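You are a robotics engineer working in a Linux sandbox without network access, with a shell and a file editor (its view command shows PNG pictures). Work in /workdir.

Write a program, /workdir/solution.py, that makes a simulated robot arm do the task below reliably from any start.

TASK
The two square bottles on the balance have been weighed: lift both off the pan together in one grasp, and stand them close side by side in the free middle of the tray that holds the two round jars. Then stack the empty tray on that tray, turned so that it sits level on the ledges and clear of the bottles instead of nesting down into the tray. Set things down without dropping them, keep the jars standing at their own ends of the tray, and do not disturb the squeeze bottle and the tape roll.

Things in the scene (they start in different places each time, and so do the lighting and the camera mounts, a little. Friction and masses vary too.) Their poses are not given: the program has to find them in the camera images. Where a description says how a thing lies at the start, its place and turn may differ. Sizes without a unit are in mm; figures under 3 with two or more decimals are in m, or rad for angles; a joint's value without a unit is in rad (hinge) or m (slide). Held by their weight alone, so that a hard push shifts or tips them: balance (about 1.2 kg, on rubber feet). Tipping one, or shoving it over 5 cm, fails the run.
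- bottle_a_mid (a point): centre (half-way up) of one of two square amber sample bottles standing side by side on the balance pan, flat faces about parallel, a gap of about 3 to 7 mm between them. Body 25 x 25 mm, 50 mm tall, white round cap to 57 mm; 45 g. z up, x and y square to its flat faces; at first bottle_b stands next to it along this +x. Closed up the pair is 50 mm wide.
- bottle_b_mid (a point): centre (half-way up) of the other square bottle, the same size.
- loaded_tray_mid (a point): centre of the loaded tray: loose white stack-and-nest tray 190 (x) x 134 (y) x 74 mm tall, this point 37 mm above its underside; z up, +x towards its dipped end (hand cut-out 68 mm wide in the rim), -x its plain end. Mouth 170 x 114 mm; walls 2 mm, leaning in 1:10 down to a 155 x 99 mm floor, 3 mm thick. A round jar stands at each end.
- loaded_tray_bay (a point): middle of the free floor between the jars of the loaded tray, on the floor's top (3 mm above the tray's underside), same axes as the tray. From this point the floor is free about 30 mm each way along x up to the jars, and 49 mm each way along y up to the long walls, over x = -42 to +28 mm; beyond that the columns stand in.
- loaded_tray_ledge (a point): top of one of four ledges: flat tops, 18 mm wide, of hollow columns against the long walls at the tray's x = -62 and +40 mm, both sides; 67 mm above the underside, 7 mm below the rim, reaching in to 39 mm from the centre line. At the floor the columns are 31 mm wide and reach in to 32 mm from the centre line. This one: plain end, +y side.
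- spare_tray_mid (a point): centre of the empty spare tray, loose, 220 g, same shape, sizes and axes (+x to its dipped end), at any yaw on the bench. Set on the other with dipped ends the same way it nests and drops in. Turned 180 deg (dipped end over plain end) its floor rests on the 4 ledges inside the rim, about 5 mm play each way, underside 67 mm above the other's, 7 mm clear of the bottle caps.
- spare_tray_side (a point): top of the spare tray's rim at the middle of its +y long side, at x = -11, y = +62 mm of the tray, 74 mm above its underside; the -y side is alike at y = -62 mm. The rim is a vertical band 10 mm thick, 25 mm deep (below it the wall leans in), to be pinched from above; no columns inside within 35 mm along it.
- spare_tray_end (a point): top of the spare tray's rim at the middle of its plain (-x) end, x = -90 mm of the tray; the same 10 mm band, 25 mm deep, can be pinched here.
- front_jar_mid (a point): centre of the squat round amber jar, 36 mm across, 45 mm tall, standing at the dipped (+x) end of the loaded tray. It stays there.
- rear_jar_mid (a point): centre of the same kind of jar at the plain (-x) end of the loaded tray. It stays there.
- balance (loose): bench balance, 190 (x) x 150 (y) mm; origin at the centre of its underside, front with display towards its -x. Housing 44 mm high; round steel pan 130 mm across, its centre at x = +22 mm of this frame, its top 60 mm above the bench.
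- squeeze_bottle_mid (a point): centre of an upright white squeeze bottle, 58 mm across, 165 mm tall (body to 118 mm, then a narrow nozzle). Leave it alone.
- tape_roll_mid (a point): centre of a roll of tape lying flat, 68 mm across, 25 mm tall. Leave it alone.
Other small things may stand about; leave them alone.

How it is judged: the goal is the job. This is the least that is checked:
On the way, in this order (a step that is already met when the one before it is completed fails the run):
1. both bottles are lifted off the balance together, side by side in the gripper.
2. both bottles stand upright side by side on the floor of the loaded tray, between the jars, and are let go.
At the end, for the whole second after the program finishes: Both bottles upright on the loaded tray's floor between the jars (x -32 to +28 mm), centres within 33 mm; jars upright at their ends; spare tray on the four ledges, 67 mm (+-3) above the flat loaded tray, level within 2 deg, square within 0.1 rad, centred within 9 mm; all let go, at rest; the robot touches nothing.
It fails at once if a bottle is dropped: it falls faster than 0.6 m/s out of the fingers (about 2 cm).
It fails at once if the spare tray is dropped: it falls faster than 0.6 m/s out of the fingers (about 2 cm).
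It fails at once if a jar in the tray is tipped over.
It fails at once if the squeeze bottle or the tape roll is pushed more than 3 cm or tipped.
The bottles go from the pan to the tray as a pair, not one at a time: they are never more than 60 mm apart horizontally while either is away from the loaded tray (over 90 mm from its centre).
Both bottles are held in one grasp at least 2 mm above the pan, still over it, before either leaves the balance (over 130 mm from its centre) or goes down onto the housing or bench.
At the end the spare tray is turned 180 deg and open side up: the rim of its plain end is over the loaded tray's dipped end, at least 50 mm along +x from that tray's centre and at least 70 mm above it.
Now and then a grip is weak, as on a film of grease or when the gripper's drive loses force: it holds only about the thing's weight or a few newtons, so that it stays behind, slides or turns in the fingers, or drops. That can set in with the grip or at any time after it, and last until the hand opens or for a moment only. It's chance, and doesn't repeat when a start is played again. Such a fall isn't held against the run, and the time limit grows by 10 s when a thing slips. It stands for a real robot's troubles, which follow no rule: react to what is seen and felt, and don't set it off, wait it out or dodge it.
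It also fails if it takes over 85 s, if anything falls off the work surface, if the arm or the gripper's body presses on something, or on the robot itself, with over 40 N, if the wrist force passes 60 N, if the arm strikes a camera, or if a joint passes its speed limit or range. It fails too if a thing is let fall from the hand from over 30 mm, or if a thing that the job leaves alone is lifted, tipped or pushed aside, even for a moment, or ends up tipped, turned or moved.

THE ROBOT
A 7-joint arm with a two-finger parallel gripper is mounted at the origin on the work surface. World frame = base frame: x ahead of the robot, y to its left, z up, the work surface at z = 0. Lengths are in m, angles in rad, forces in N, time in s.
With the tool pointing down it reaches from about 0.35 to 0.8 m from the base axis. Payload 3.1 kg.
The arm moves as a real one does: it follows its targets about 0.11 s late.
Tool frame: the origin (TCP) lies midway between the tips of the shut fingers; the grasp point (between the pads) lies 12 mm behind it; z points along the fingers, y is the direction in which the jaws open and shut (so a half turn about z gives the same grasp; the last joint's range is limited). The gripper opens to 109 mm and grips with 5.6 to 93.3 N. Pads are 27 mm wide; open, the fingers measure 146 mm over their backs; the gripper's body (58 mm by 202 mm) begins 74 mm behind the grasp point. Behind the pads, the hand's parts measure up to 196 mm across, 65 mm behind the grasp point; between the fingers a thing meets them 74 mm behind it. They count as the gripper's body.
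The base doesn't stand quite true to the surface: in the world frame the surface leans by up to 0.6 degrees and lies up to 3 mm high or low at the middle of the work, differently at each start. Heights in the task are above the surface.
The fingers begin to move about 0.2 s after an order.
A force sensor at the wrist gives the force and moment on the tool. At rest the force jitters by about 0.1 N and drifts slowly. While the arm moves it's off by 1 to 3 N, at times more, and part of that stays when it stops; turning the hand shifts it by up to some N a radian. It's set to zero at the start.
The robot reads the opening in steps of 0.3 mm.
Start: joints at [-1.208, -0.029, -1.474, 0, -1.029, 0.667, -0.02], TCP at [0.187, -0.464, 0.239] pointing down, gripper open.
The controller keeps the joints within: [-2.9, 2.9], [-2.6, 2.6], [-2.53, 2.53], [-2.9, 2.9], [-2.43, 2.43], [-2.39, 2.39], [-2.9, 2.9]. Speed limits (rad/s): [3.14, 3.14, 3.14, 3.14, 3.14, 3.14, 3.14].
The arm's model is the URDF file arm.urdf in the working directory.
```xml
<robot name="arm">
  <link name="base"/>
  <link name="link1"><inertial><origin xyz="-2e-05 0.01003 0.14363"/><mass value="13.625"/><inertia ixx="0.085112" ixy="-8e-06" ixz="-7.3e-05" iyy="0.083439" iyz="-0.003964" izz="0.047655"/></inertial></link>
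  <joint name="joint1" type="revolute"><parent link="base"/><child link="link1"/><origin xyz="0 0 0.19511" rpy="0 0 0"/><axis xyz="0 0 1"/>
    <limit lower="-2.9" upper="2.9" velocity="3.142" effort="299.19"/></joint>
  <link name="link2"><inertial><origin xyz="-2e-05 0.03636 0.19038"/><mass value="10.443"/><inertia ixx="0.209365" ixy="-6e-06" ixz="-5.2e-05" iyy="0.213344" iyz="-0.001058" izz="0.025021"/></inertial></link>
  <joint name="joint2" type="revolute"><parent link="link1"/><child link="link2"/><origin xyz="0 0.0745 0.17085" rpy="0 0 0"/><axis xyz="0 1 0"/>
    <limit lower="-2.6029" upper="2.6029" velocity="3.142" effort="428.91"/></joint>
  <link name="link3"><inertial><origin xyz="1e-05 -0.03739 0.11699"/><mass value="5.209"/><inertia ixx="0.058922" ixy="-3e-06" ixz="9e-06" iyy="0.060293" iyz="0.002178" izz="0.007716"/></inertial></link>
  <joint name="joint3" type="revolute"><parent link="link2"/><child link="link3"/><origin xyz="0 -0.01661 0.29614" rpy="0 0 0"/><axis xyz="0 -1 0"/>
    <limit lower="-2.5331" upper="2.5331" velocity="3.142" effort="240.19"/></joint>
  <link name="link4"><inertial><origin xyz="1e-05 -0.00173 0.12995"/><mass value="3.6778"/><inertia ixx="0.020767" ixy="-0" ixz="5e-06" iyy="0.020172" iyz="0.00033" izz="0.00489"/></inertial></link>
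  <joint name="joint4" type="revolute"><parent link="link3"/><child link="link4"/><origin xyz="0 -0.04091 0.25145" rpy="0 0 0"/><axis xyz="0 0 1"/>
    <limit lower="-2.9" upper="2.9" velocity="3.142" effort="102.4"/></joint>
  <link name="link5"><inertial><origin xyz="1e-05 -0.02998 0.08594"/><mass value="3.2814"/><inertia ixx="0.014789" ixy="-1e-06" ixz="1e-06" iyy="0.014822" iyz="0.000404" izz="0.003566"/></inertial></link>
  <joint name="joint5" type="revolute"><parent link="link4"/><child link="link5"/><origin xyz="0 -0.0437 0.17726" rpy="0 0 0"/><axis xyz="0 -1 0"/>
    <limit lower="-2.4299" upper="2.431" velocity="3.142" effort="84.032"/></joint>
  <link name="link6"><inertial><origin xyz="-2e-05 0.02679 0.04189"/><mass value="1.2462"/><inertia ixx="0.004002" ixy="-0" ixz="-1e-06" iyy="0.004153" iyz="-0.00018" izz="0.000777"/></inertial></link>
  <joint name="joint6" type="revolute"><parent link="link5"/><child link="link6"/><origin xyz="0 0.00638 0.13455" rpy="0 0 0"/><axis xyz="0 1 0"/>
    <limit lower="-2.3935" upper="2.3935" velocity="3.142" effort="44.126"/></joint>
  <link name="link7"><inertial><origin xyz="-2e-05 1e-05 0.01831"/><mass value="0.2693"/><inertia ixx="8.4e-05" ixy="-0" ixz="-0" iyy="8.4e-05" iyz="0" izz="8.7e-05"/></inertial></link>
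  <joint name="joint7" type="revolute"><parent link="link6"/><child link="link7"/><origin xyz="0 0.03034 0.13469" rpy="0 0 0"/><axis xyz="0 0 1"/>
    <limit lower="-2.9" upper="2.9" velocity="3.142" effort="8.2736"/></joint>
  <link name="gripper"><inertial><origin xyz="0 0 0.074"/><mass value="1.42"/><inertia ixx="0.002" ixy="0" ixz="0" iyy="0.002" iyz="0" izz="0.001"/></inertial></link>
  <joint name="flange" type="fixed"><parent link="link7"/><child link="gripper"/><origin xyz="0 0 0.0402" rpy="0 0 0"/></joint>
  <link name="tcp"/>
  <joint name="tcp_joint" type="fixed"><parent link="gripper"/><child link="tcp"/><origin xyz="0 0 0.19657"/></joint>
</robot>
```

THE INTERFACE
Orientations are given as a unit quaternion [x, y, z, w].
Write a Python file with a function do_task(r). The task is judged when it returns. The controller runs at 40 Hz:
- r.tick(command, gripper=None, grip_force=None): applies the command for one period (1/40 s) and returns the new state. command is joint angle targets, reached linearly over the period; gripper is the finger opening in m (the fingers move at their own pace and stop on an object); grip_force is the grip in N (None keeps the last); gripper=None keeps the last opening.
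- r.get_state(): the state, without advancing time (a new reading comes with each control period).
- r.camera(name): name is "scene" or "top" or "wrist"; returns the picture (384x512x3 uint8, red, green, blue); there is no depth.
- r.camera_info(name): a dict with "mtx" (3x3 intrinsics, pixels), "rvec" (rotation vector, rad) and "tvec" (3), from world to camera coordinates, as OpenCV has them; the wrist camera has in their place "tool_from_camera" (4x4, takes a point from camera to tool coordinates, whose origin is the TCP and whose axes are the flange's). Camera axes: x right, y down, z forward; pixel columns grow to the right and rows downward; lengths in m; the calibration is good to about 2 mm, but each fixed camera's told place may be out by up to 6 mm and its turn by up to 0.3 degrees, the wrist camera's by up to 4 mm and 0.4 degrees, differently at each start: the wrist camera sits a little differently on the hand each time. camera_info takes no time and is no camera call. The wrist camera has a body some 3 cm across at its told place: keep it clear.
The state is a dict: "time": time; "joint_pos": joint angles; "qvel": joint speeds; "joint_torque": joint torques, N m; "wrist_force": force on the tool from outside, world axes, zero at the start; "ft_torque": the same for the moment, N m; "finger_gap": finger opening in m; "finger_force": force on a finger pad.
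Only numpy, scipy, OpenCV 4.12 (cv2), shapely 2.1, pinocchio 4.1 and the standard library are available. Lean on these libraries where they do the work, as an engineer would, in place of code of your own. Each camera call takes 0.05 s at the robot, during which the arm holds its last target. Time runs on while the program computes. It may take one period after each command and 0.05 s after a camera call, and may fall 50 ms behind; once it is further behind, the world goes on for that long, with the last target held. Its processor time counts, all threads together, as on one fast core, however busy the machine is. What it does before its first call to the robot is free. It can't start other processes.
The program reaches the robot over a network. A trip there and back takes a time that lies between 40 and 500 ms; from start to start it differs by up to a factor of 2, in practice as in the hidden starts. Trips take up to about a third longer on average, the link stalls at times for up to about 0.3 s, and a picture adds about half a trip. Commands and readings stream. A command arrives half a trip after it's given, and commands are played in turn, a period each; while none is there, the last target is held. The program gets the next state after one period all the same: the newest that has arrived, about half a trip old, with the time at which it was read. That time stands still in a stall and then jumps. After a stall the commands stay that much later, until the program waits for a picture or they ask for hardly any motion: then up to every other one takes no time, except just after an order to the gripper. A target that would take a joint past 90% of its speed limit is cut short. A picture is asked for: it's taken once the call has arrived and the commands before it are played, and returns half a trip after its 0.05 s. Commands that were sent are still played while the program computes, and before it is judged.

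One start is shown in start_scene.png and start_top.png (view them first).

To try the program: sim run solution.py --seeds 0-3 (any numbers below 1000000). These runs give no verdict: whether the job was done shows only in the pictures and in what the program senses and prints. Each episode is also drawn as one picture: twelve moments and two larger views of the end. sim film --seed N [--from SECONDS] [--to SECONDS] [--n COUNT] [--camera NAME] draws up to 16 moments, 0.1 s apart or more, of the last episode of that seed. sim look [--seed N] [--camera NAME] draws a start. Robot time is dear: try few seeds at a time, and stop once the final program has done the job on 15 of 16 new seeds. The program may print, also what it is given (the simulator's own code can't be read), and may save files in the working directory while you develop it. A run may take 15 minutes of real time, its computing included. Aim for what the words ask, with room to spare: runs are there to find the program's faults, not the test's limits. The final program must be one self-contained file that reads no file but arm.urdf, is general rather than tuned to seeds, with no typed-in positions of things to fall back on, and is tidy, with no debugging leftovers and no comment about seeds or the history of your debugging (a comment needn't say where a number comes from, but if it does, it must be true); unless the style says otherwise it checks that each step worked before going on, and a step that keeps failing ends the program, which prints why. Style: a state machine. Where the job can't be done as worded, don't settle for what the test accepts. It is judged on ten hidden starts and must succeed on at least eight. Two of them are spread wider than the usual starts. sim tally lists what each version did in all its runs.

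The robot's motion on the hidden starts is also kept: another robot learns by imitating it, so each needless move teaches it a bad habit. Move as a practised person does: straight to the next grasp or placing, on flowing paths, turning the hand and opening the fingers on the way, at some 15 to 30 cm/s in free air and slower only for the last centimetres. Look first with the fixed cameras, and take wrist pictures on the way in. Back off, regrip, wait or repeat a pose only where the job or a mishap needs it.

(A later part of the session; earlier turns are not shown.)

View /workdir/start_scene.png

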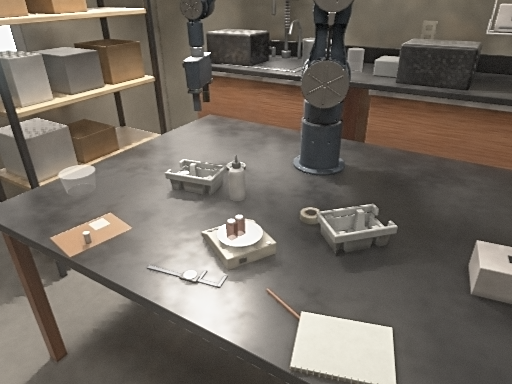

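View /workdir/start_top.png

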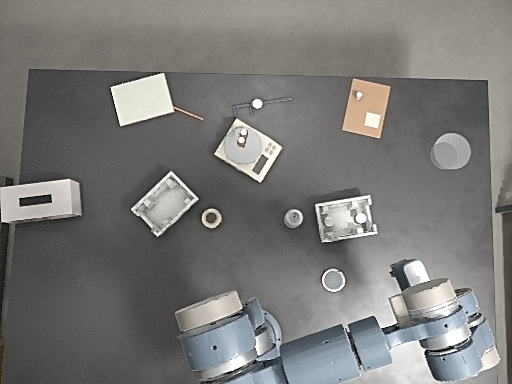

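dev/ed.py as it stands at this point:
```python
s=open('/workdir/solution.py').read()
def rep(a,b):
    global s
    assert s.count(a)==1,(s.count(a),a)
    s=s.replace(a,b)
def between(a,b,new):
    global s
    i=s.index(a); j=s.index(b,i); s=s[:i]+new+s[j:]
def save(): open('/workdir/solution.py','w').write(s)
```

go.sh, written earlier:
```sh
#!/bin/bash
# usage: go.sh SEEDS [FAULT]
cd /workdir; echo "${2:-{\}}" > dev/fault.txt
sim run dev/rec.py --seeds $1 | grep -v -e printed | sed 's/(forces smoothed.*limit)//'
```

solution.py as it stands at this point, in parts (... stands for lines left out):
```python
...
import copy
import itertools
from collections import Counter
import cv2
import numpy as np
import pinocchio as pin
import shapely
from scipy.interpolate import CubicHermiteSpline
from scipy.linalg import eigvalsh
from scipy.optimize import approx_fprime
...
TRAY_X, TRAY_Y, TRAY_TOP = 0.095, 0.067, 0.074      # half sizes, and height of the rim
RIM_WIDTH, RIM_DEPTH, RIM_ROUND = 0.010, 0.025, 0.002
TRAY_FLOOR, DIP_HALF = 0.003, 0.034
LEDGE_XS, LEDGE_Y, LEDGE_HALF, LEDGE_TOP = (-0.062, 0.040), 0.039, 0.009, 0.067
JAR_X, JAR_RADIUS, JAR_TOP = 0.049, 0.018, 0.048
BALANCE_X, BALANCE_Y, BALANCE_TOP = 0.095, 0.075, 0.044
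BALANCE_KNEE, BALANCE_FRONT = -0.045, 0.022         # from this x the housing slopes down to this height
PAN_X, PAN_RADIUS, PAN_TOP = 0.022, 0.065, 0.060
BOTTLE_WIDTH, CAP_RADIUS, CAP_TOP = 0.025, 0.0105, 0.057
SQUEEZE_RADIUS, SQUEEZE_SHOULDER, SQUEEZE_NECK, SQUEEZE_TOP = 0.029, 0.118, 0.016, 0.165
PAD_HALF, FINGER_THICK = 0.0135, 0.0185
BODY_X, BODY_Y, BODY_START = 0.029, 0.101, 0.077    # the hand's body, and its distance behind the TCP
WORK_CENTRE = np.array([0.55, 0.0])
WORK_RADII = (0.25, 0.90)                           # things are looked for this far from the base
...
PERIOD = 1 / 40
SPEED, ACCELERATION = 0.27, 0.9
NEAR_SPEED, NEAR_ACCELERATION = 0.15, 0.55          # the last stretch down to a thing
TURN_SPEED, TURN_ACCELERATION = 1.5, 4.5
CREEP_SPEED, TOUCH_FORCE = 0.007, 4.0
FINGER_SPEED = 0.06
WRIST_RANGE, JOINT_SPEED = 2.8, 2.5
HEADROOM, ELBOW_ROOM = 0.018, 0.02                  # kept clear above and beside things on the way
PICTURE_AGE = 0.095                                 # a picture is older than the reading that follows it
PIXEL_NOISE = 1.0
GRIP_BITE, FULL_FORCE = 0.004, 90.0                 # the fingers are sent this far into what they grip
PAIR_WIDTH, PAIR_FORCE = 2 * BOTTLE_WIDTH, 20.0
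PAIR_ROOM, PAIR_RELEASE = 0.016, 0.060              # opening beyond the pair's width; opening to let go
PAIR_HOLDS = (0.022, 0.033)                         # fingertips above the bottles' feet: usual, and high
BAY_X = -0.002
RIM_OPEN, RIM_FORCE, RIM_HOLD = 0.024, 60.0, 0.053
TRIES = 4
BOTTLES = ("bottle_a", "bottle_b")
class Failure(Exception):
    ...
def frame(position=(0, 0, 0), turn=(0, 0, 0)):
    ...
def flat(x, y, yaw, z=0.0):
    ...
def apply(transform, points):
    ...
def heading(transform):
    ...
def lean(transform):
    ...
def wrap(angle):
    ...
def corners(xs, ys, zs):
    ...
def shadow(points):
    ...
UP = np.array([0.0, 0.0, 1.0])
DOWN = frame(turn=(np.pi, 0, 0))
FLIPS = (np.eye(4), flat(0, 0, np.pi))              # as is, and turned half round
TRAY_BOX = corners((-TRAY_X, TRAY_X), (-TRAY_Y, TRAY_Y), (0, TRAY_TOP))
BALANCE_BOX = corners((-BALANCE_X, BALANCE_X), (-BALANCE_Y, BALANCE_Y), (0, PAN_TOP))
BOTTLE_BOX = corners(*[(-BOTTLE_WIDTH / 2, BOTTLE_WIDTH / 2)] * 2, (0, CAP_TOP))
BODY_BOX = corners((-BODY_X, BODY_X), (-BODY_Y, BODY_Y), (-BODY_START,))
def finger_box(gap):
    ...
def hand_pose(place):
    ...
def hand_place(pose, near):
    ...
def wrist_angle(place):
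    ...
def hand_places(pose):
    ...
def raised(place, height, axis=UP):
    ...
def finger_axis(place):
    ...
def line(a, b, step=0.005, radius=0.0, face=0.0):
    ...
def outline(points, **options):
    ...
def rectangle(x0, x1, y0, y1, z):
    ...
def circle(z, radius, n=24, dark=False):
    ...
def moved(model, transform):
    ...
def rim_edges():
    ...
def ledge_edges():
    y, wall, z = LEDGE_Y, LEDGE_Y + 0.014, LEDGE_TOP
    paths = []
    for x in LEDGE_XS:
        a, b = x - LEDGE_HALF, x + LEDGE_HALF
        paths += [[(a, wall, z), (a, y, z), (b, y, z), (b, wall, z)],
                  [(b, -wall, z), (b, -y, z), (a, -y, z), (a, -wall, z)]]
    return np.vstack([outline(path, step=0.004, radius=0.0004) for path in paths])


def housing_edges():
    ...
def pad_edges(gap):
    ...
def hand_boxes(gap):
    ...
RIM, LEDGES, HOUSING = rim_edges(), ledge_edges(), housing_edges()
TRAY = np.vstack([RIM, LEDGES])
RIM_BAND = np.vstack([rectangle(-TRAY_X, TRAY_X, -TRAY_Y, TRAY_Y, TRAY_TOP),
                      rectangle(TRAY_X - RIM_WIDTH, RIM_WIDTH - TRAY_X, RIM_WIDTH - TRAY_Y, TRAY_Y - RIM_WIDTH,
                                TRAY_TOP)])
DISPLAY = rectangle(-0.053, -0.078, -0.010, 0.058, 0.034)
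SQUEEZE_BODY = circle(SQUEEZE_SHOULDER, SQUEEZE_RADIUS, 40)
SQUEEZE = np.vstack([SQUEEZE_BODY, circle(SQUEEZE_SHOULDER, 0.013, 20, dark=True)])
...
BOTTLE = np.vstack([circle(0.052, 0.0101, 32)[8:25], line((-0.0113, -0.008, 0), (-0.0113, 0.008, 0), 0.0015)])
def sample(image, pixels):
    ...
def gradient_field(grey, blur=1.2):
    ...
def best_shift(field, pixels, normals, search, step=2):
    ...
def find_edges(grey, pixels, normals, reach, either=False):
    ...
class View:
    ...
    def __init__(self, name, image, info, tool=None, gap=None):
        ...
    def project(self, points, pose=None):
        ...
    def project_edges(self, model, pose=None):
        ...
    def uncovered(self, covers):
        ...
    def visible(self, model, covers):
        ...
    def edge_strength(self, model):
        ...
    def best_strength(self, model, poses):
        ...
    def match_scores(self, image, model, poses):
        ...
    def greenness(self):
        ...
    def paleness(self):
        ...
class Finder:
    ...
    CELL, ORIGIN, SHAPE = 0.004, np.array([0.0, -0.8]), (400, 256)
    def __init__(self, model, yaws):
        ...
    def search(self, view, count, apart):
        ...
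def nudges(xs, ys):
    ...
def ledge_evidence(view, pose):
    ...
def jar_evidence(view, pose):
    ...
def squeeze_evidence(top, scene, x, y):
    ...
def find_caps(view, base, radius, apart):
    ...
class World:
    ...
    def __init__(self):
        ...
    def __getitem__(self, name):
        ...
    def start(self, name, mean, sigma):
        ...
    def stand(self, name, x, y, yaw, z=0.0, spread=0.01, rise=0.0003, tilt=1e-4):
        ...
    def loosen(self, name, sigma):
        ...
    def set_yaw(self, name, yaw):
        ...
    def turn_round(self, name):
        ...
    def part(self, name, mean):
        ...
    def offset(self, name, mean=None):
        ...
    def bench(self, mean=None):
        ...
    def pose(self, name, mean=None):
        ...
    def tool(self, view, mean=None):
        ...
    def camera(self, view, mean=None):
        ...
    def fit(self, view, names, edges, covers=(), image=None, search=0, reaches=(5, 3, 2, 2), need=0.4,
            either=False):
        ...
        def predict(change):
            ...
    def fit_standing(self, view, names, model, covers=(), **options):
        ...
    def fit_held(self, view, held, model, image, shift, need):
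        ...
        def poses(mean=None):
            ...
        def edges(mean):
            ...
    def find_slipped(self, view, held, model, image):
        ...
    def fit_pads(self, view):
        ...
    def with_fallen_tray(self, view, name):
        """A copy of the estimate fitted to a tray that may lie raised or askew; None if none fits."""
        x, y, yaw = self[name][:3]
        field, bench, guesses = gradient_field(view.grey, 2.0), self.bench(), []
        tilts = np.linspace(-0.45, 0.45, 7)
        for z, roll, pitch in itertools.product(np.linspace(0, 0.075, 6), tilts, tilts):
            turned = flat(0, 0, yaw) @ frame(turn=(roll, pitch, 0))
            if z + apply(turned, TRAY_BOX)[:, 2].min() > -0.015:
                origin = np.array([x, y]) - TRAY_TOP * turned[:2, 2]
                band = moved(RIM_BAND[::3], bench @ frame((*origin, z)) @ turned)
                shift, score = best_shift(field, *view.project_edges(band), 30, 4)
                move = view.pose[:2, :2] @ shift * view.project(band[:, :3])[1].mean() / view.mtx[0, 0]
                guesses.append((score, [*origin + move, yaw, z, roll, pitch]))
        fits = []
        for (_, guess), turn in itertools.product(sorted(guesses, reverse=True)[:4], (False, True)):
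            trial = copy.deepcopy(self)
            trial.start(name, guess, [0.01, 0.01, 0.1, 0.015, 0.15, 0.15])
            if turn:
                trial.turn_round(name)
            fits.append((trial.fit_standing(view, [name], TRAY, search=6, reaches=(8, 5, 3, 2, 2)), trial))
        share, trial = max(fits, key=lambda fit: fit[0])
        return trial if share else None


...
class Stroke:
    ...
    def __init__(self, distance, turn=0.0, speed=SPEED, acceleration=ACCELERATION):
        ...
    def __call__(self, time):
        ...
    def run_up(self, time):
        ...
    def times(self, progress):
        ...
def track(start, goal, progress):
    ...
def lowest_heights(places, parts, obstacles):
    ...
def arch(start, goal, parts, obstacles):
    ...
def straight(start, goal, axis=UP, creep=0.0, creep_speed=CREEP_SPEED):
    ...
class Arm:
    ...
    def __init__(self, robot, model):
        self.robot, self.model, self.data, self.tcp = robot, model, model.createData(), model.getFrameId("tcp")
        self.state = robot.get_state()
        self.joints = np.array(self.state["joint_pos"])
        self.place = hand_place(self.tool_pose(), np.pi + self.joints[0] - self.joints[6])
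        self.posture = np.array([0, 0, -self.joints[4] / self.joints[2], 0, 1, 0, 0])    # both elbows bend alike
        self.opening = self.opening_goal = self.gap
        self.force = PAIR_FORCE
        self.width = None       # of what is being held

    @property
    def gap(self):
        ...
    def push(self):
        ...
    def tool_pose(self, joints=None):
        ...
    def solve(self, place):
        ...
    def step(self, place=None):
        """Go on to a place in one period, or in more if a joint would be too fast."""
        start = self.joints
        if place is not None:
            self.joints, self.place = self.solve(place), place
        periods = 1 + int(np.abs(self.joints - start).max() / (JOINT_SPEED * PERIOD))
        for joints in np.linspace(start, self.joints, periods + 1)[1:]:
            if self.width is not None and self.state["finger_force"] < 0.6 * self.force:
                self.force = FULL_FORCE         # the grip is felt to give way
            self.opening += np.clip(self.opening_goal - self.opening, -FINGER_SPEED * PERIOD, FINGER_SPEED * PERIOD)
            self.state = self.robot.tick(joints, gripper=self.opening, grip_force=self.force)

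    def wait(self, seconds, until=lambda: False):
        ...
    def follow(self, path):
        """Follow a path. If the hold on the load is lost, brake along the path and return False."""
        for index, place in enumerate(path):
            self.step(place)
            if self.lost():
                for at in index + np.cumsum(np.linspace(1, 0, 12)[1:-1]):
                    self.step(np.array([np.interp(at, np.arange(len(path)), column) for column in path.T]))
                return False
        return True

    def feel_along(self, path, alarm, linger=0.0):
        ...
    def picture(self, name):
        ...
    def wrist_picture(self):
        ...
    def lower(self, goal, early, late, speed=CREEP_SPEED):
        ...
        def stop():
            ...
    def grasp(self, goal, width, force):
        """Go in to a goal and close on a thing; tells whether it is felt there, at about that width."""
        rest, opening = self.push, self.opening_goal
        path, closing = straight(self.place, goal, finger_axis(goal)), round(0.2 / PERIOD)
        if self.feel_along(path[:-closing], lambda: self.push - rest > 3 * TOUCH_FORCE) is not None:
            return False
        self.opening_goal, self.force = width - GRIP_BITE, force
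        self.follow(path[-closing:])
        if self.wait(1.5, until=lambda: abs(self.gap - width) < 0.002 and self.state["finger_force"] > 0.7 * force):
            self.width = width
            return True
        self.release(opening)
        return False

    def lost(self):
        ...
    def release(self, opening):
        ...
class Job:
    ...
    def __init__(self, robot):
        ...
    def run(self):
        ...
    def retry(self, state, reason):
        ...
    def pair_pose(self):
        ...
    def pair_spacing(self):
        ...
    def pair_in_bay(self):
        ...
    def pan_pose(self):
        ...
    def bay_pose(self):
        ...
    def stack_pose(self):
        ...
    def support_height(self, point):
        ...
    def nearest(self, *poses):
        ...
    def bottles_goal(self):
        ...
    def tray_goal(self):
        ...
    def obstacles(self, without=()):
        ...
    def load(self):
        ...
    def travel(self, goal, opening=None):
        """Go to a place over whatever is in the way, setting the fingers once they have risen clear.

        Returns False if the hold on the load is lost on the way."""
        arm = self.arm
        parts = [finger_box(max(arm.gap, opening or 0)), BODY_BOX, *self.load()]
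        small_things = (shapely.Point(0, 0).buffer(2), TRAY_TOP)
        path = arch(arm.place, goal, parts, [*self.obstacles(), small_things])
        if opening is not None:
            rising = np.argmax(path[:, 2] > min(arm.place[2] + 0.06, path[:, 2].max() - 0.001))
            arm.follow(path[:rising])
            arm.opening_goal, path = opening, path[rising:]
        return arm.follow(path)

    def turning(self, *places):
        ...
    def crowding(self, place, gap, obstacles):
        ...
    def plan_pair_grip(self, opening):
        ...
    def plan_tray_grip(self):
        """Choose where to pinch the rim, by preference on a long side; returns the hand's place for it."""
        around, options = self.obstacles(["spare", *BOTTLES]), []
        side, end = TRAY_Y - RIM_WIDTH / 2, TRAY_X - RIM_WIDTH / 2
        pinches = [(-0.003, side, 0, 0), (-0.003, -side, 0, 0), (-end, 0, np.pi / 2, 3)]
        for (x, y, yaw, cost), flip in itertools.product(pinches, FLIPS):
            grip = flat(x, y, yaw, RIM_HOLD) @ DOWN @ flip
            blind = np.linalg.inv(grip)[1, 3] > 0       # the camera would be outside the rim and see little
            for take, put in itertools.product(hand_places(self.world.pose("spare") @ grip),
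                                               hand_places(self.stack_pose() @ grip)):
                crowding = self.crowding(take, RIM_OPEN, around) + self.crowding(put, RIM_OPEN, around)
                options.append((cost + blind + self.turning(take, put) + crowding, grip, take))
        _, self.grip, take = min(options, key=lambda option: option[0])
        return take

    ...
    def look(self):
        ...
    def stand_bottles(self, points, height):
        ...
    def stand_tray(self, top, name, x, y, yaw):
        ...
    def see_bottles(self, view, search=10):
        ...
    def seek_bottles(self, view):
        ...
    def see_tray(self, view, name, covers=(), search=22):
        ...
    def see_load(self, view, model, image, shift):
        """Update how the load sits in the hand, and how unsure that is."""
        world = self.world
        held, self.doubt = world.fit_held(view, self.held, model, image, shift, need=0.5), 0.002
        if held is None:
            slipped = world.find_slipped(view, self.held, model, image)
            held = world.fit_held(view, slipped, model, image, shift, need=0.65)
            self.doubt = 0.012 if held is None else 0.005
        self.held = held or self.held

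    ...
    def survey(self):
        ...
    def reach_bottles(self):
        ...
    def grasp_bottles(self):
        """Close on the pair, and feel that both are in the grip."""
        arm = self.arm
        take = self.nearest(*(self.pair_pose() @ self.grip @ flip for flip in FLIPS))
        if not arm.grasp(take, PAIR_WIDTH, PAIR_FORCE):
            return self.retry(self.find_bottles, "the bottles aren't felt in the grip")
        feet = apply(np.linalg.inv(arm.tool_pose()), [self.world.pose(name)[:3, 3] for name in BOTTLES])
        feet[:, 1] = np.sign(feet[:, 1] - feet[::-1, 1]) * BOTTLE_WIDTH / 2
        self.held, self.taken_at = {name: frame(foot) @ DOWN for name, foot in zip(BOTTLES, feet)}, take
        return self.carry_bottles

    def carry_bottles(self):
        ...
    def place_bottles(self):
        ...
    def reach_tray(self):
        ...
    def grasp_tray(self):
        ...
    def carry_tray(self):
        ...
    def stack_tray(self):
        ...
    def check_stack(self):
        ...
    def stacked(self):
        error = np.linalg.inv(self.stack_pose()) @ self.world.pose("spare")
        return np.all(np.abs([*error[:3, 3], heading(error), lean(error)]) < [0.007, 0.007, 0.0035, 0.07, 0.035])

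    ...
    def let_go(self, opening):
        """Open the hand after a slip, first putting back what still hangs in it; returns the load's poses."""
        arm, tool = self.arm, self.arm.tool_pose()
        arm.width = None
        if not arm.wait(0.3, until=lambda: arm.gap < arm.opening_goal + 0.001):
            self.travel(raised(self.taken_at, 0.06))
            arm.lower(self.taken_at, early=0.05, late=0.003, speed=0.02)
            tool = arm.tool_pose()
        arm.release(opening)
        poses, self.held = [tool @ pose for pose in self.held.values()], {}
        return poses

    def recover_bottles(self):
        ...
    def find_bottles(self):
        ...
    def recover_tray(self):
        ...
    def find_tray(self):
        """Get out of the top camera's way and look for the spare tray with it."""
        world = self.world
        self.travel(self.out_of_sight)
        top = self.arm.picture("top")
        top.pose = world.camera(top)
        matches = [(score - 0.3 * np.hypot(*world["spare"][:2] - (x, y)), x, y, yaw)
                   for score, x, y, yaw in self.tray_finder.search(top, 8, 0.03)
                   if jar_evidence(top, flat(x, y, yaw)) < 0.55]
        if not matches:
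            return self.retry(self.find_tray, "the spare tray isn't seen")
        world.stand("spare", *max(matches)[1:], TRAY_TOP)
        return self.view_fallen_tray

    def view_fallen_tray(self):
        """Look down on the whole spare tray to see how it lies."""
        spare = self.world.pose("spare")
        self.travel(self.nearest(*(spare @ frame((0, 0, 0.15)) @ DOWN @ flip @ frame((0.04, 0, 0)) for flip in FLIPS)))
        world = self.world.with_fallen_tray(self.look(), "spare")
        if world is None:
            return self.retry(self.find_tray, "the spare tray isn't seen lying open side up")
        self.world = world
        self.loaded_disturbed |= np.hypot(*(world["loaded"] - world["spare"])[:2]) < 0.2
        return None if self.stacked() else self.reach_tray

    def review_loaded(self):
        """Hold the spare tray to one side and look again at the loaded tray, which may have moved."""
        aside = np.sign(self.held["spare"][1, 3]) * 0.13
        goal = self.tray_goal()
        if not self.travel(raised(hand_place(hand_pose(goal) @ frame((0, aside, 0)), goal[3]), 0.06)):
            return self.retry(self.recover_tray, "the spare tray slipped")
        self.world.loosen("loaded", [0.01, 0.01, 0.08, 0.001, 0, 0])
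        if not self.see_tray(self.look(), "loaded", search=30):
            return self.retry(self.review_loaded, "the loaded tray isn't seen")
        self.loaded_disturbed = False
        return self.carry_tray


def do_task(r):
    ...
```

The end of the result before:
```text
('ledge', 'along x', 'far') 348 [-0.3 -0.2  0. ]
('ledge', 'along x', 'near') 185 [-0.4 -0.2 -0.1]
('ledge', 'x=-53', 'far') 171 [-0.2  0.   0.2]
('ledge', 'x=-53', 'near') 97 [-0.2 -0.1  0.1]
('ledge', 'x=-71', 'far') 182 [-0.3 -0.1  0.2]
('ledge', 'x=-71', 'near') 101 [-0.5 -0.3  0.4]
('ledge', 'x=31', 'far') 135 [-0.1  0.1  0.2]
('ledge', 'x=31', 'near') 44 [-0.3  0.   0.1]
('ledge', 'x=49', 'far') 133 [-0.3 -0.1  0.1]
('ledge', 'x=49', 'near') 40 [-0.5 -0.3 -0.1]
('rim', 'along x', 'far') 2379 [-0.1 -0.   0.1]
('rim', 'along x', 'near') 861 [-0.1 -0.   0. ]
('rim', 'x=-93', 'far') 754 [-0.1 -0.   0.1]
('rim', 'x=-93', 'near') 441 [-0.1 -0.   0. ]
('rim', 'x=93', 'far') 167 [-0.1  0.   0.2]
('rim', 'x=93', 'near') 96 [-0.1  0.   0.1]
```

```bash
cd /workdir; python - <<'E'
import sys; sys.path.insert(0,'dev')
from ed import *
rep("radius=0.0004","radius=0.00025")
rep('''        self.width = None       # of what is being held
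''','''        self.width = None       # of what is being held
        self.firm = 0.0         # finger force below which the grip is giving way
        self.weak_for = 0.0
''')
rep('''            if self.width is not None and self.state["finger_force"] < 0.6 * self.force:
                self.force = FULL_FORCE         # the grip is felt to give way
''','''            weak = self.width is not None and self.state["finger_force"] < self.firm
            self.weak_for = self.weak_for + PERIOD if weak else 0.0
            self.force = FULL_FORCE if weak else self.force
''')
rep('''        """Follow a path. If the hold on the load is lost, brake along the path and return False."""''',
'''        """Follow a path. Brake and return False if the load is lost, or the grip stays weak early on."""''')
rep("            if self.lost():\n","            if self.lost() or (self.weak_for > 0.25 and index < len(path) / 3):\n")
rep("            self.width = width\n","            self.width, self.firm = width, 0.5 * force\n")
rep('''            self.travel(raised(self.taken_at, 0.06))
            arm.lower(self.taken_at, early=0.05, late=0.003, speed=0.02)
''','''            self.travel(raised(self.taken_at, 0.045))
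            arm.lower(self.taken_at, early=0.028, late=0.003, speed=0.012)
''')
rep('''        arm = self.arm
        arm.follow(straight(arm.place, raised(arm.place, 0.06)))
''','''        inward = self.stack_pose()[:2, 3] - self.arm.place[:2]      # from there no lower rim shows
        self.travel(self.arm.place + np.r_[0.03 * inward / np.linalg.norm(inward), 0.065, 0, 0, 0])
''')
rep("cost + blind + self","cost + 1.5 * blind + self")
rep("self.doubt = 0.012 if","self.doubt = 0.01 if")
save()
E
dev/go.sh 20 "{'state':'carry_bottles','at':1,'len':22,'gap':0.0515}"; dev/go.sh 21-22 "{'state':'carry_tray','at':50,'len':10,'gap':0.012}"; dev/go.sh 23 "{'miss':(0.009,0.0),'times':2}"; dev/go.sh 24 "{'end':1}"; dev/go.sh 25 "{'state':'carry_tray','at':12,'len':100,'force':5.6}"
```

```text
seed 20: ran (26.86 s, 0.3 s of it while the program computed)
  peaks : {'wrist_N': 8.8, 'joint_speed': 0.35}
    rec 440773 {'state': 'carry_bottles', 'at': 1, 'len': 22, 'gap': 0.0515}
    5.8 s: the bottles slipped
      bay [[329.9, -77.0, 60.0], [352.0, -64.7, 60.0]]
      held 0.002 [([0.7, 0.0, 0.6], 0.019), ([0.9, -0.0, 0.9], 0.02)]
      touch -1.3
      bay [[-3.7, 11.9, 2.9], [-3.8, -13.2, 2.9]]
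      held 0.002 [([0.0, 0.2, 3.3], 0.004)]
      touch 1.0
      stack [0.4, 1.6, 1.3] [0.44, 0.19]
    Done grip [-3.0, 62.0] minff [0, 20, 21]
    survey@0.0 reach_bottles@0.4 grasp_bottles@3.6 carry_bottles@5.0 recover_bottles@5.8 find_bottles@6.3 reach_bottles@7.0 grasp_bottles@7.9 carry_bottles@9.3 place_bottles@11.7 reach_tray@14.0 grasp_tray@17.6 carry_tray@18.9 stack_tray@22.8 check_stack@24.5
seed 20 drawn, picture: /workdir/pics/film_26_20.png
1 run
seed 21: ran (32.22 s, 0.81 s of it while the program computed)
  peaks : {'wrist_N': 8.36, 'joint_speed': 0.51}
    rec 288796 {'state': 'carry_tray', 'at': 50, 'len': 10, 'gap': 0.012}
      held 0.002 [([2.1, 0.1, 0.4], 0.023), ([0.3, -0.0, 1.0], 0.02)]
      touch -1.1
      bay [[-3.9, 10.6, 3.0], [-4.2, -14.1, 3.0]]
      held 0.01 [([0.0, 0.0, 0.0], 0.0)]
      touch 29.7
    15.3 s: the spare tray slipped
      stack [-19.2, 12.8, 0.1] [9.73, -9.98]
      held 0.002 [([-0.1, -0.1, -0.8], 0.001)]
      touch 1.5
      stack [0.7, 0.1, 1.0] [0.36, 0.12]
    Done grip [-3.0, 62.0] minff [20, 0, 60]
    survey@0.0 reach_bottles@0.5 grasp_bottles@3.5 carry_bottles@5.0 place_bottles@7.2 reach_tray@9.6 grasp_tray@11.8 carry_tray@13.1 stack_tray@15.1 recover_tray@15.3 find_tray@15.8 view_fallen_tray@19.3 reach_tray@22.7 grasp_tray@24.0 review_loaded@25.2 carry_tray@26.8 stack_tray@28.1 check_stack@29.8
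seed 22: ran (30.39 s, 0.49 s of it while the program computed)
  peaks : {'wrist_N': 40.14, 'joint_speed': 0.49}
    rec 156424 {'state': 'carry_tray', 'at': 50, 'len': 10, 'gap': 0.012}
      held 0.002 [([-0.1, 0.1, 0.5], 0.014), ([0.5, -0.0, 0.8], 0.016)]
      touch -1.5
      bay [[-5.0, 13.6, 3.0], [-3.9, -11.0, 3.0]]
    15.2 s: the spare tray slipped
      stack [22.3, 3.7, -65.3] [4.54, -0.57]
    23.9 s: the rim isn't felt in the grip
    27.7 s: the loaded tray isn't seen
    28.1 s: the loaded tray isn't seen
    28.6 s: the loaded tray isn't seen
    Stopped the loaded tray isn't seen, after 4 tries
    survey@0.0 reach_bottles@0.4 grasp_bottles@3.3 carry_bottles@4.7 place_bottles@7.2 reach_tray@9.5 grasp_tray@11.9 carry_tray@13.2 recover_tray@15.2 find_tray@15.8 view_fallen_tray@18.9 reach_tray@22.0 grasp_tray@23.1 reach_tray@23.9 grasp_tray@24.7 review_loaded@25.9 review_loaded@27.7 review_loaded@28.1 review_loaded@28.6
seed 21 drawn, picture: /workdir/pics/film_28_21.png
seed 22 drawn, picture: /workdir/pics/film_28_22.png
2 run
seed 23: ran (32.59 s, 0.33 s of it while the program computed)
  peaks : {'wrist_N': 10.72, 'joint_speed': 0.38}
    rec 406047 {'miss': (0.009, 0.0), 'times': 2}
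      held 0.002 [([-0.3, -0.1, 0.8], 0.011), ([0.2, 0.0, 0.4], 0.011)]
      touch -1.8
      bay [[-4.7, -9.9, 2.9], [-5.1, 14.5, 2.9]]
      held 0.002 [([-0.3, 0.0, -0.3], 0.0)]
      touch 6.3
    18.1 s: the spare tray touched down too high
      held 0.002 [([-0.6, 0.0, -0.3], 0.008)]
      touch 5.4
      stack [10.0, -2.9, 4.1] [0.87, -0.65]
    23.2 s: the spare tray doesn't sit on the ledges
      held 0.002 [([-0.5, 0.1, 0.3], 0.002)]
      touch -0.3
      stack [1.0, -0.2, 0.1] [0.31, 0.01]
    Done grip [-3.0, 62.0] minff [20, 60, 60, 60]
    survey@0.0 reach_bottles@0.5 grasp_bottles@4.1 carry_bottles@5.6 place_bottles@8.0 reach_tray@10.4 grasp_tray@13.1 carry_tray@14.4 stack_tray@17.4 review_loaded@18.1 carry_tray@19.6 stack_tray@20.9 check_stack@22.2 reach_tray@23.2 grasp_tray@24.1 review_loaded@25.4 carry_tray@26.9 stack_tray@28.2 check_stack@30.1
seed 23 drawn, picture: /workdir/pics/film_29_23.png
1 run
seed 24: ran (21.51 s, 0.22 s of it while the program computed)
  peaks : {'wrist_N': 12.72, 'joint_speed': 0.31}
    rec 689791 {'end': 1}
      held 0.002 [([-0.7, -0.0, 0.6], 0.009), ([0.0, 0.0, 0.3], 0.009)]
      touch -1.2
      bay [[-0.7, -12.4, 2.9], [-1.5, 12.5, 2.9]]
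      held 0.002 [([-0.8, -0.2, -0.4], 0.002)]
      touch 0.7
      stack [0.5, -0.7, 0.8] [0.26, 0.18]
    Done grip [-90.0, 0.0] minff [20, 60]
seed 24 drawn, picture: /workdir/pics/film_30_24.png
1 run
seed 25: ran (29.07 s, 0.21 s of it while the program computed)
  peaks : {'wrist_N': 11.98, 'joint_speed': 0.4}
    rec 374703 {'state': 'carry_tray', 'at': 12, 'len': 100, 'force': 5.6}
      held 0.002 [([0.9, -0.0, 0.4], 0.009), ([-0.1, 0.0, 0.3], 0.008)]
      touch -1.4
      bay [[-2.4, -10.7, 3.0], [-4.0, 14.0, 3.0]]
    14.8 s: the spare tray slipped
      touch 0.4
      held 0.002 [([0.3, -0.1, 0.5], 0.0)]
      touch 0.8
      stack [1.2, -0.9, 0.2] [0.34, 0.13]
    Done grip [-3.0, 62.0] minff [20, 5, 60]
    survey@0.0 reach_bottles@0.4 grasp_bottles@2.9 carry_bottles@4.3 place_bottles@7.2 reach_tray@9.6 grasp_tray@12.6 carry_tray@13.9 recover_tray@14.8 reach_tray@19.4 grasp_tray@20.4 carry_tray@21.6 stack_tray@24.9 check_stack@26.6
seed 25 drawn, picture: /workdir/pics/film_31_25.png
1 run
```

```bash
cd /workdir; python dev/replay.py 156424 14 29 | grep -v '\[\] ok' | tail -28; python -c "
import cv2; a=cv2.imread('/tmp/m.png'); cv2.imwrite('/tmp/m.png',a[960:2400])"
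```

View /tmp/m.png

View /workdir/pics/film_28_22.png

```text
view_fallen_tray
   6 ['spare'] ok=0.44 n=121 30ms [536.7  42.5 289.4   1.5  78.7   9.9] bench [-1.8 -1.9 -0.2]
   6 ['spare'] ok=0.00 n=136 20ms [ 541.3   48.5 3403.4    0.  -150.     0. ] bench [-1.8 -1.9 -0.2]
   6 ['spare'] ok=0.41 n=121 23ms [ 541.    32.   291.4    5.6 -109.7    4.7] bench [-1.8 -1.9 -0.2]
   6 ['spare'] ok=0.00 n=136 21ms [ 542.4   29.9 3403.4    0.   150.     0. ] bench [-1.8 -1.9 -0.2]
   6 ['spare'] ok=0.00 n=122 22ms [ 549.5   20.5  261.8   15.  -300.    -0. ] bench [-1.8 -1.9 -0.2]
   6 ['spare'] ok=0.00 n=136 22ms [ 549.5   20.5 3403.4   15.   300.     0. ] bench [-1.8 -1.9 -0.2]
   6 ['spare'] ok=0.00 n=123 21ms [ 547.6   38.7  261.8    0.    -0.  -150. ] bench [-1.8 -1.9 -0.2]
   6 ['spare'] ok=0.00 n=136 29ms [ 547.6   38.7 3403.4    0.     0.   150. ] bench [-1.8 -1.9 -0.2]
reach_tray
   7 ['spare'] ok=0.55 n=115 23ms [538.1  40.6 288.6   1.8  39.1   1.9] bench [-1.7 -1.9 -0.5]
grasp_tray
23.9 s: the rim isn't felt in the grip
reach_tray
   8 ['spare'] ok=0.41 n=103 12ms [538.   40.2 284.1   1.7  33.9   1.7] bench [-1.7 -1.9 -0.4]
grasp_tray
review_loaded
   9 ['loaded'] ok=0.00 n=92 13ms [ 516.5   32.4 3440.8   -0.1    0.     0. ] bench [-1.7 -1.9 -0.4]
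27.7 s: the loaded tray isn't seen
review_loaded
   10 ['loaded'] ok=0.00 n=92 20ms [ 516.5   32.4 3440.8   -0.1    0.     0. ] bench [-1.7 -1.9 -0.4]
28.1 s: the loaded tray isn't seen
review_loaded
   11 ['loaded'] ok=0.00 n=92 21ms [ 516.5   32.4 3440.8   -0.1    0.     0. ] bench [-1.7 -1.9 -0.4]
28.6 s: the loaded tray isn't seen
review_loaded
   12 ['loaded'] ok=0.00 n=93 21ms [ 516.5   32.4 3440.8   -0.1    0.     0. ] bench [-1.7 -1.9 -0.4]
end the loaded tray isn't seen, after 4 tries
```

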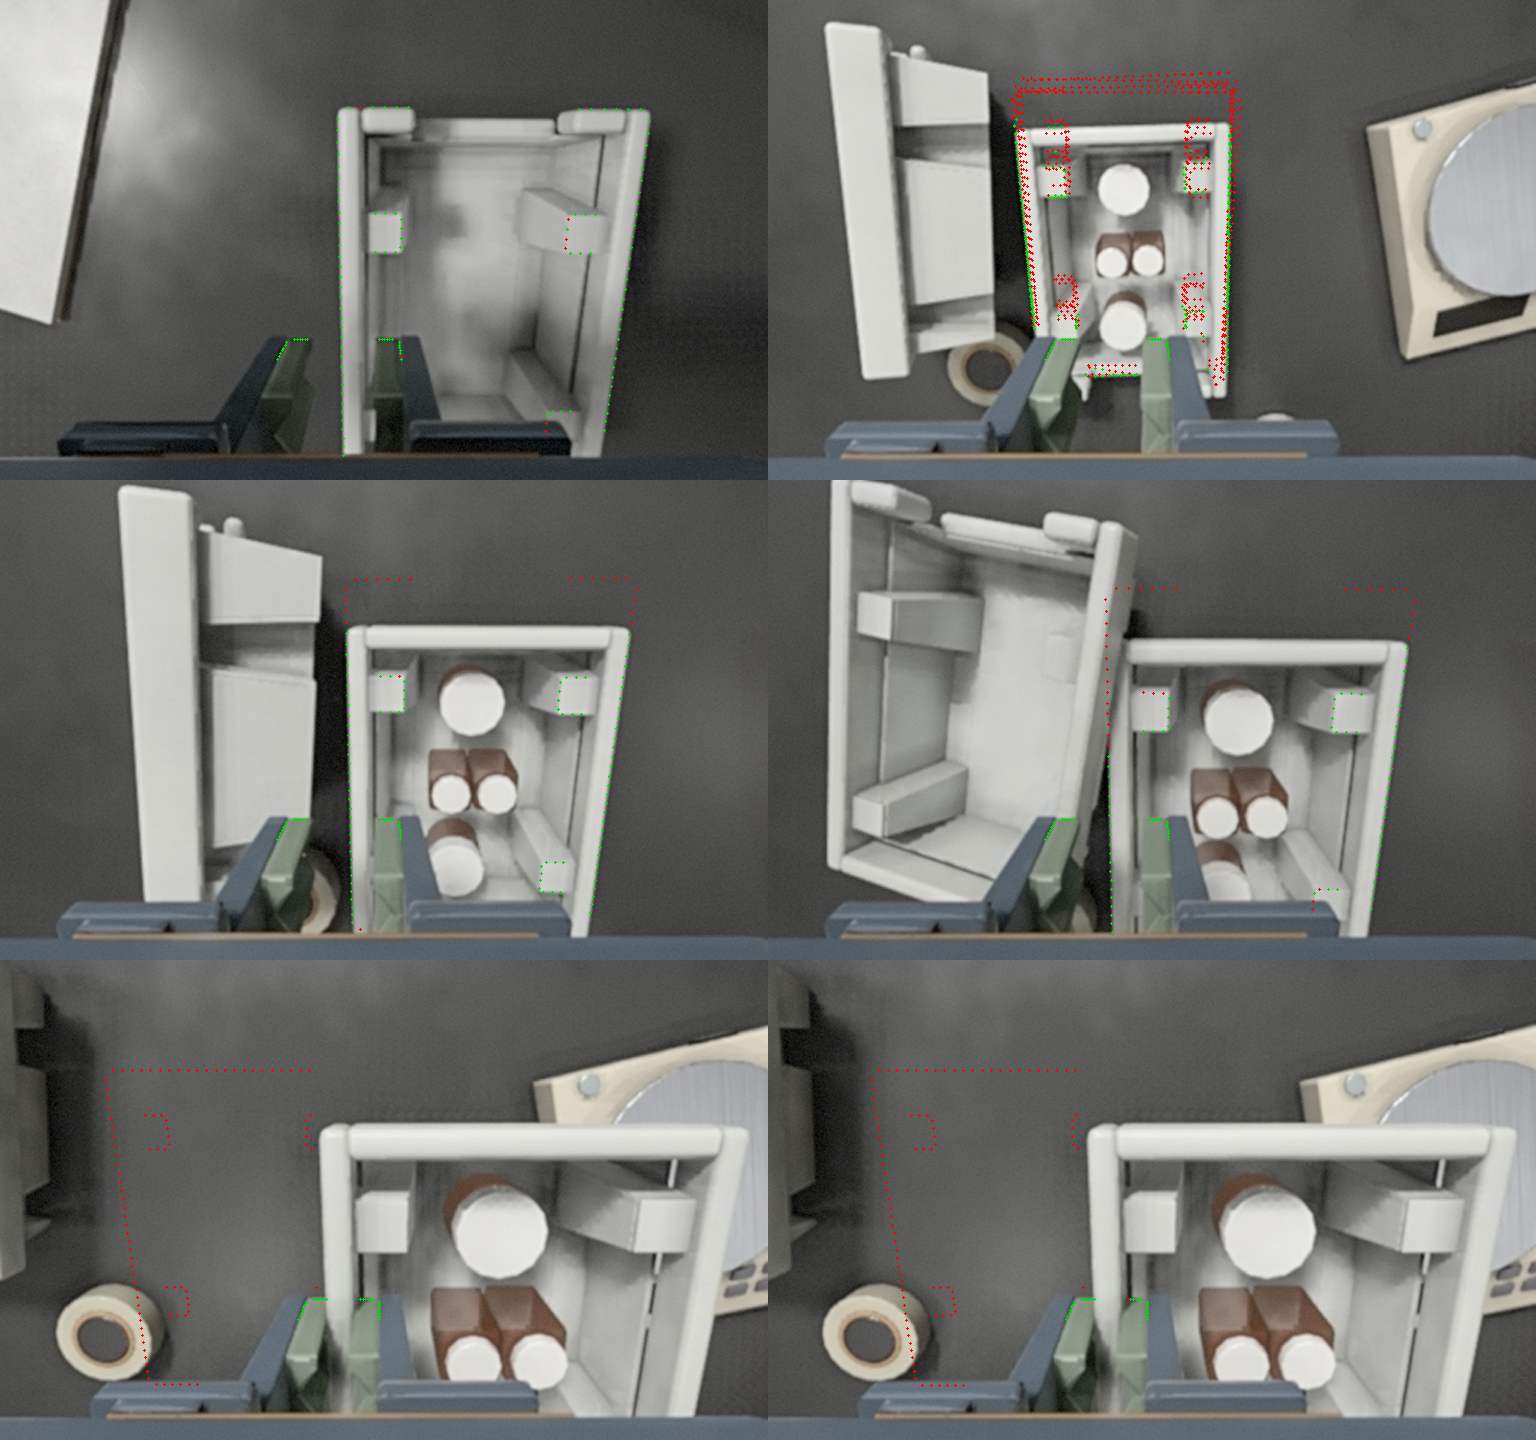

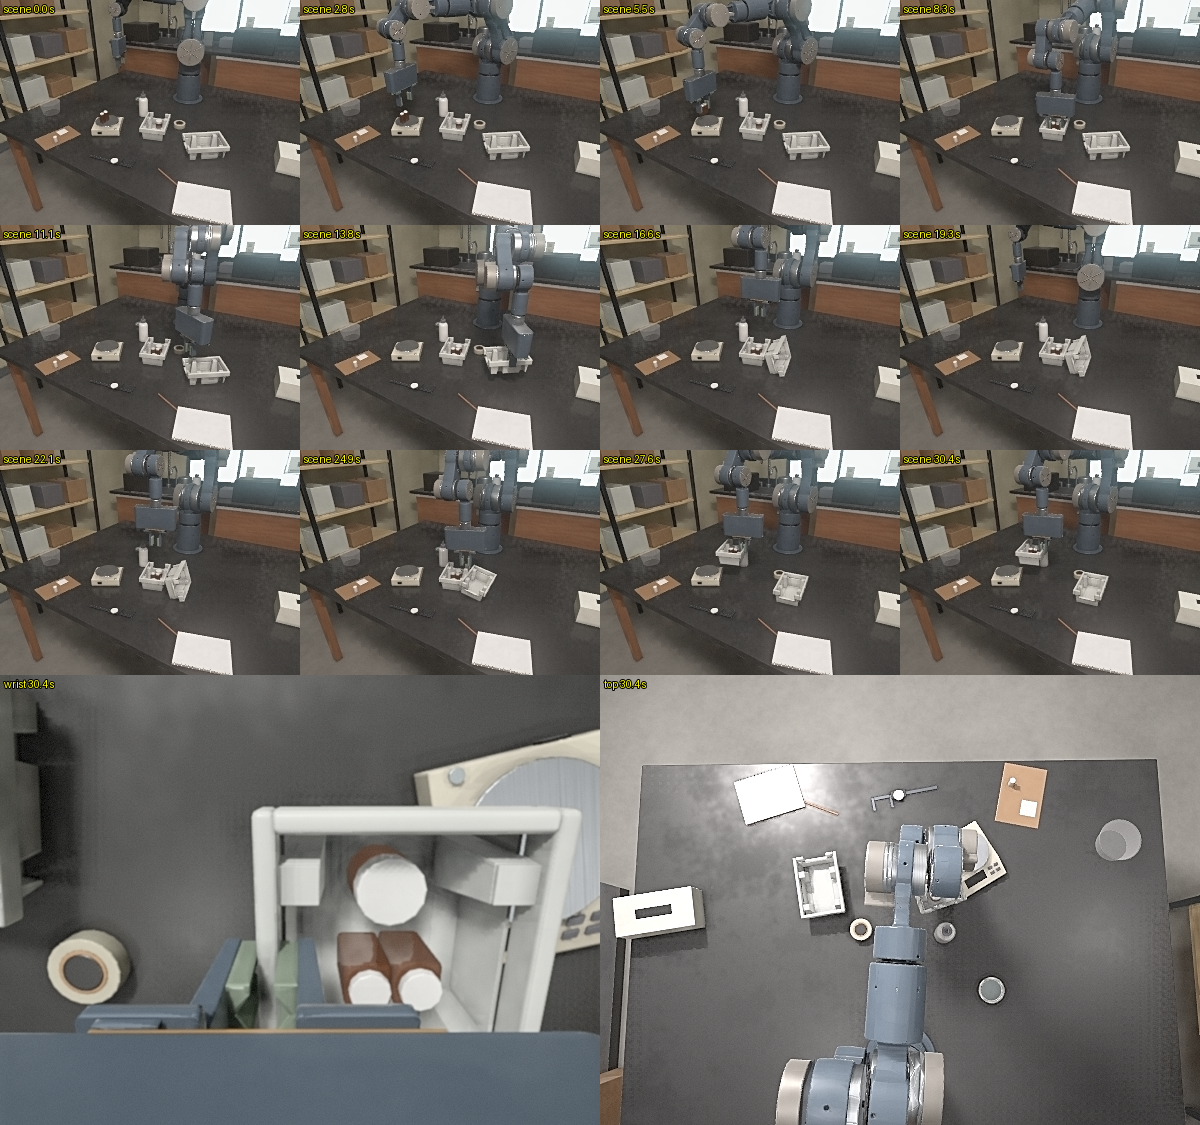

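```bash
cd /workdir; python - <<'E'
import sys; sys.path.insert(0,'dev')
from ed import *
rep("search=6, reaches=(8, 5, 3, 2, 2)), trial))","search=6, reaches=(8, 5, 3, 2, 2), need=0.6), trial))")
between("        matches = [(score - 0.3","        return self.view_fallen_tray",'''        uncovered = jar_evidence(top, world.pose("loaded")) > 0.55
        matches = [(score - 0.3 * np.hypot(*world["spare"][:2] - (x, y)), x, y, yaw)
                   for score, x, y, yaw in self.tray_finder.search(top, 8, 0.03)
                   if not (uncovered and np.hypot(*world["loaded"][:2] - (x, y)) < 0.08)
                   and np.hypot(*world["spare"][:2] - (x, y)) < 0.2]
        if not matches:
            return self.retry(self.find_tray, "the spare tray isn't seen lying open side up")
        world.stand("spare", *max(matches)[1:], TRAY_TOP)
''')
between("        world = self.world.with_fallen_tray","    def review_loaded",'''        world = self.world.with_fallen_tray(self.look(), "spare")
        apart = np.inf if world is None else np.hypot(*(world["loaded"] - world["spare"])[:2])
        if world is None or (apart < 0.08 and world["spare"][3] < 0.02):        # that would be the loaded tray
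            return self.retry(self.find_tray, "the spare tray isn't seen lying open side up")
        self.world = world
        self.loaded_disturbed |= apart < 0.2
        return None if self.stacked() else self.reach_tray

''')
rep("[0.007, 0.007, 0.0035, 0.07, 0.035]","[0.0055, 0.0055, 0.0033, 0.07, 0.035]")
save()
E
python dev/replay.py 156424 | grep -v '\[\] ok' | tail -14; echo ---; python dev/replay.py 288796 | grep -v '\[\] ok' | tail -26
cat > dev/t_wide.py <<'E'
"""Offline: plans and solves the whole job's paths for wide random layouts, with a robot that tracks perfectly."""
import sys; sys.path.insert(0,'.')
from solution import *
rng=np.random.default_rng(1)
Q0=np.array([-1.208,-0.022,-1.4863,0.0014,-1.0316,0.6672,-0.02])
class R:
    def __init__(s): s.q=Q0; s.L=[Q0]
    def get_state(s): return dict(time=len(s.L)/40,joint_pos=s.q,qvel=s.q*0,wrist_force=np.zeros(3),finger_gap=.06,finger_force=0)
    def tick(s,q,**k): s.q=q; s.L.append(q); return s.get_state()
r=R(); j=Job(r); model=j.arm.model; bad=0; st=[]; ends=0
for k in range(int(sys.argv[1])):
    r=R(); j.arm=Arm(r,model); W=j.world=World(); j.held={}
    while True:
        rad=rng.uniform(.40,float(sys.argv[2]),3); az=rng.uniform(-1.0,1.0,3); P=np.c_[rad*np.cos(az),rad*np.sin(az)]; sq=np.array([rng.uniform(.28,.55),rng.uniform(-.3,.3)]); Y=rng.uniform(-np.pi,np.pi,3)
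        sh=[shadow(apply(flat(*p,y),b)) for p,y,b in zip(P,Y,(BALANCE_BOX,TRAY_BOX,TRAY_BOX))]+[shapely.Point(sq).buffer(.029)]
        if min(a.distance(b) for a,b in itertools.combinations(sh,2))>.025: break
    for n,p,y in zip(('balance','loaded','spare'),P,Y): W.stand(n,*p,y)
    W.stand('squeeze',*sq,0); c=j.pan_pose()@flat(*rng.uniform(-.02,.02,2),rng.uniform(0,6.3)); j.stand_bottles(apply(c,[[0,.015,0],[0,-.015,0]]),PAN_TOP)
    a=j.arm; stage=''
    try:
        stage='bottles'; take=j.plan_pair_grip(.071); cr=[j.crowding(take,.071,j.obstacles(['balance','loaded',*BOTTLES]))]; j.travel(raised(take,.08)); a.follow(straight(a.place,take))
        j.held={n:frame((0,s*.0125,j.grip[2,3]))@DOWN for n,s in zip(BOTTLES,(1,-1))}; stage='bay'
        g=j.bottles_goal(); j.travel(raised(g,.094)); a.follow(straight(a.place,j.bottles_goal()))
        j.stand_bottles([(a.tool_pose()@p)[:3,3] for p in j.held.values()],TRAY_FLOOR); j.held={}; stage='spare'
        take=j.plan_tray_grip(); ends+=abs(j.grip[0,3])>.05; j.travel(raised(take,.07)); a.follow(straight(a.place,take)); j.held={'spare':np.linalg.inv(j.grip)}; stage='stack'
        j.travel(raised(j.tray_goal(),.028)); a.follow(straight(a.place,j.tray_goal())); a.follow(straight(a.place,raised(a.place,.065)))
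    except (Failure,ValueError) as e: bad+=1; print(k,stage,e,rad.round(2),az.round(2))
    L=np.array(r.L); v=np.abs(np.diff(L,axis=0)).max()*40; acc=np.abs(np.diff(L,2,axis=0)).max()*1600; st.append((len(L)/40,v,acc,np.abs(L[:,6]).max()))
print('bad',bad,'end pinches',ends,'time/speed/acc/q7 median',np.median(st,0).round(2),'max',np.max(st,0).round(2))
E
python dev/t_wide.py 250 0.79
```

```text
   3 ['loaded'] ok=0.87 n=89 57ms [ 518.    32.1 3444.5   -0.     0.    -0. ] bench [-1.1 -0.4 -1.5]
place_bottles
   4 ['loaded'] ok=0.84 n=82 42ms [ 516.8   32.5 3440.8   -0.1    0.    -0. ] bench [-1.9 -2.7 -2.2]
   4 ('bottle_a', 'bottle_b') ok=0.80 n=53 23ms [  525.3    20.9 -2839.9     3.     -0.     -0. ] [  517.     44.1 -2834.3     3.     -0.     -0. ] bench [-1.9 -3.2  0.2]
reach_tray
   5 ['spare'] ok=0.93 n=103 47ms [ 553.3  321.8 5336.6    0.1   -0.    -0. ] bench [-1.8 -1.9 -0.2]
grasp_tray
carry_tray
15.2 s: the spare tray slipped
recover_tray
find_tray
18.9 s: the spare tray isn't seen lying open side up
find_tray
end 
---
carry_tray
   6 ['slip_spare'] ok=0.00 n=68 9ms [0. 0. 0. 0. 0. 0.] bench [ 0.6  1.5 -2.7]
   6 ['slip_spare'] ok=0.00 n=75 6ms [0. 0. 0. 0. 0. 0.] bench [ 0.6  1.5 -2.7]
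stack_tray
15.3 s: the spare tray slipped
recover_tray
find_tray
view_fallen_tray
   7 ['spare'] ok=0.00 n=138 23ms [ 579.7  108.2 2268.9   75.  -300.  -150. ] bench [ 0.6  1.5 -2.6]
   7 ['spare'] ok=0.92 n=123 23ms [ 573.2  102.7 5442.6   66.9  153.3   78.5] bench [ 0.6  1.4 -2.7]
   7 ['spare'] ok=0.00 n=138 18ms [ 574.5  101.4 2268.9   60.  -150.    -0. ] bench [ 0.6  1.5 -2.6]
   7 ['spare'] ok=0.92 n=123 19ms [ 573.1  102.6 5442.8   66.8  150.7   78.2] bench [ 0.6  1.5 -2.6]
   7 ['spare'] ok=0.00 n=138 21ms [ 570.5   94.  2268.9   60.    -0.    -0. ] bench [ 0.6  1.5 -2.6]
   7 ['spare'] ok=0.89 n=123 26ms [ 573.   102.5 5442.9   66.8  149.    78.4] bench [ 0.6  1.5 -2.7]
   7 ['spare'] ok=0.00 n=139 19ms [ 571.3  105.1 2268.9   60.  -150.  -150. ] bench [ 0.6  1.5 -2.6]
   7 ['spare'] ok=0.91 n=123 18ms [ 573.1  102.6 5442.8   66.8  150.7   78.8] bench [ 0.6  1.5 -2.6]
reach_tray
   8 ['spare'] ok=0.74 n=103 94ms [ 573.2  102.6 5442.8   66.9  151.2   78.8] bench [ 0.6  1.5 -2.7]
grasp_tray
review_loaded
   9 ['loaded'] ok=0.83 n=91 103ms [ 580.7   78.7 2482.    -0.5    0.    -0. ] bench [ 0.6  1.3 -2. ]
carry_tray
   10 ['slip_spare'] ok=0.92 n=68 5ms [-0.1 -0.1 -0.9 -0.   1.2 -0.6] bench [ 0.5  1.3 -2.1]
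stack_tray
check_stack
   11 ['spare'] ok=0.89 n=97 91ms [ 581.3   78.4 5625.7   67.5   -1.2    6.2] bench [ 0.5  1.2 -1.7]
230 stack the arm can't reach [0.83  0.136 0.173] [0.49 0.79 0.79] [ 0.    0.22 -0.26]
bad 1 end pinches 4 time/speed/acc/q7 median [15.74  1.16  3.87  1.83] max [21.4   2.48 24.99  2.82]
```

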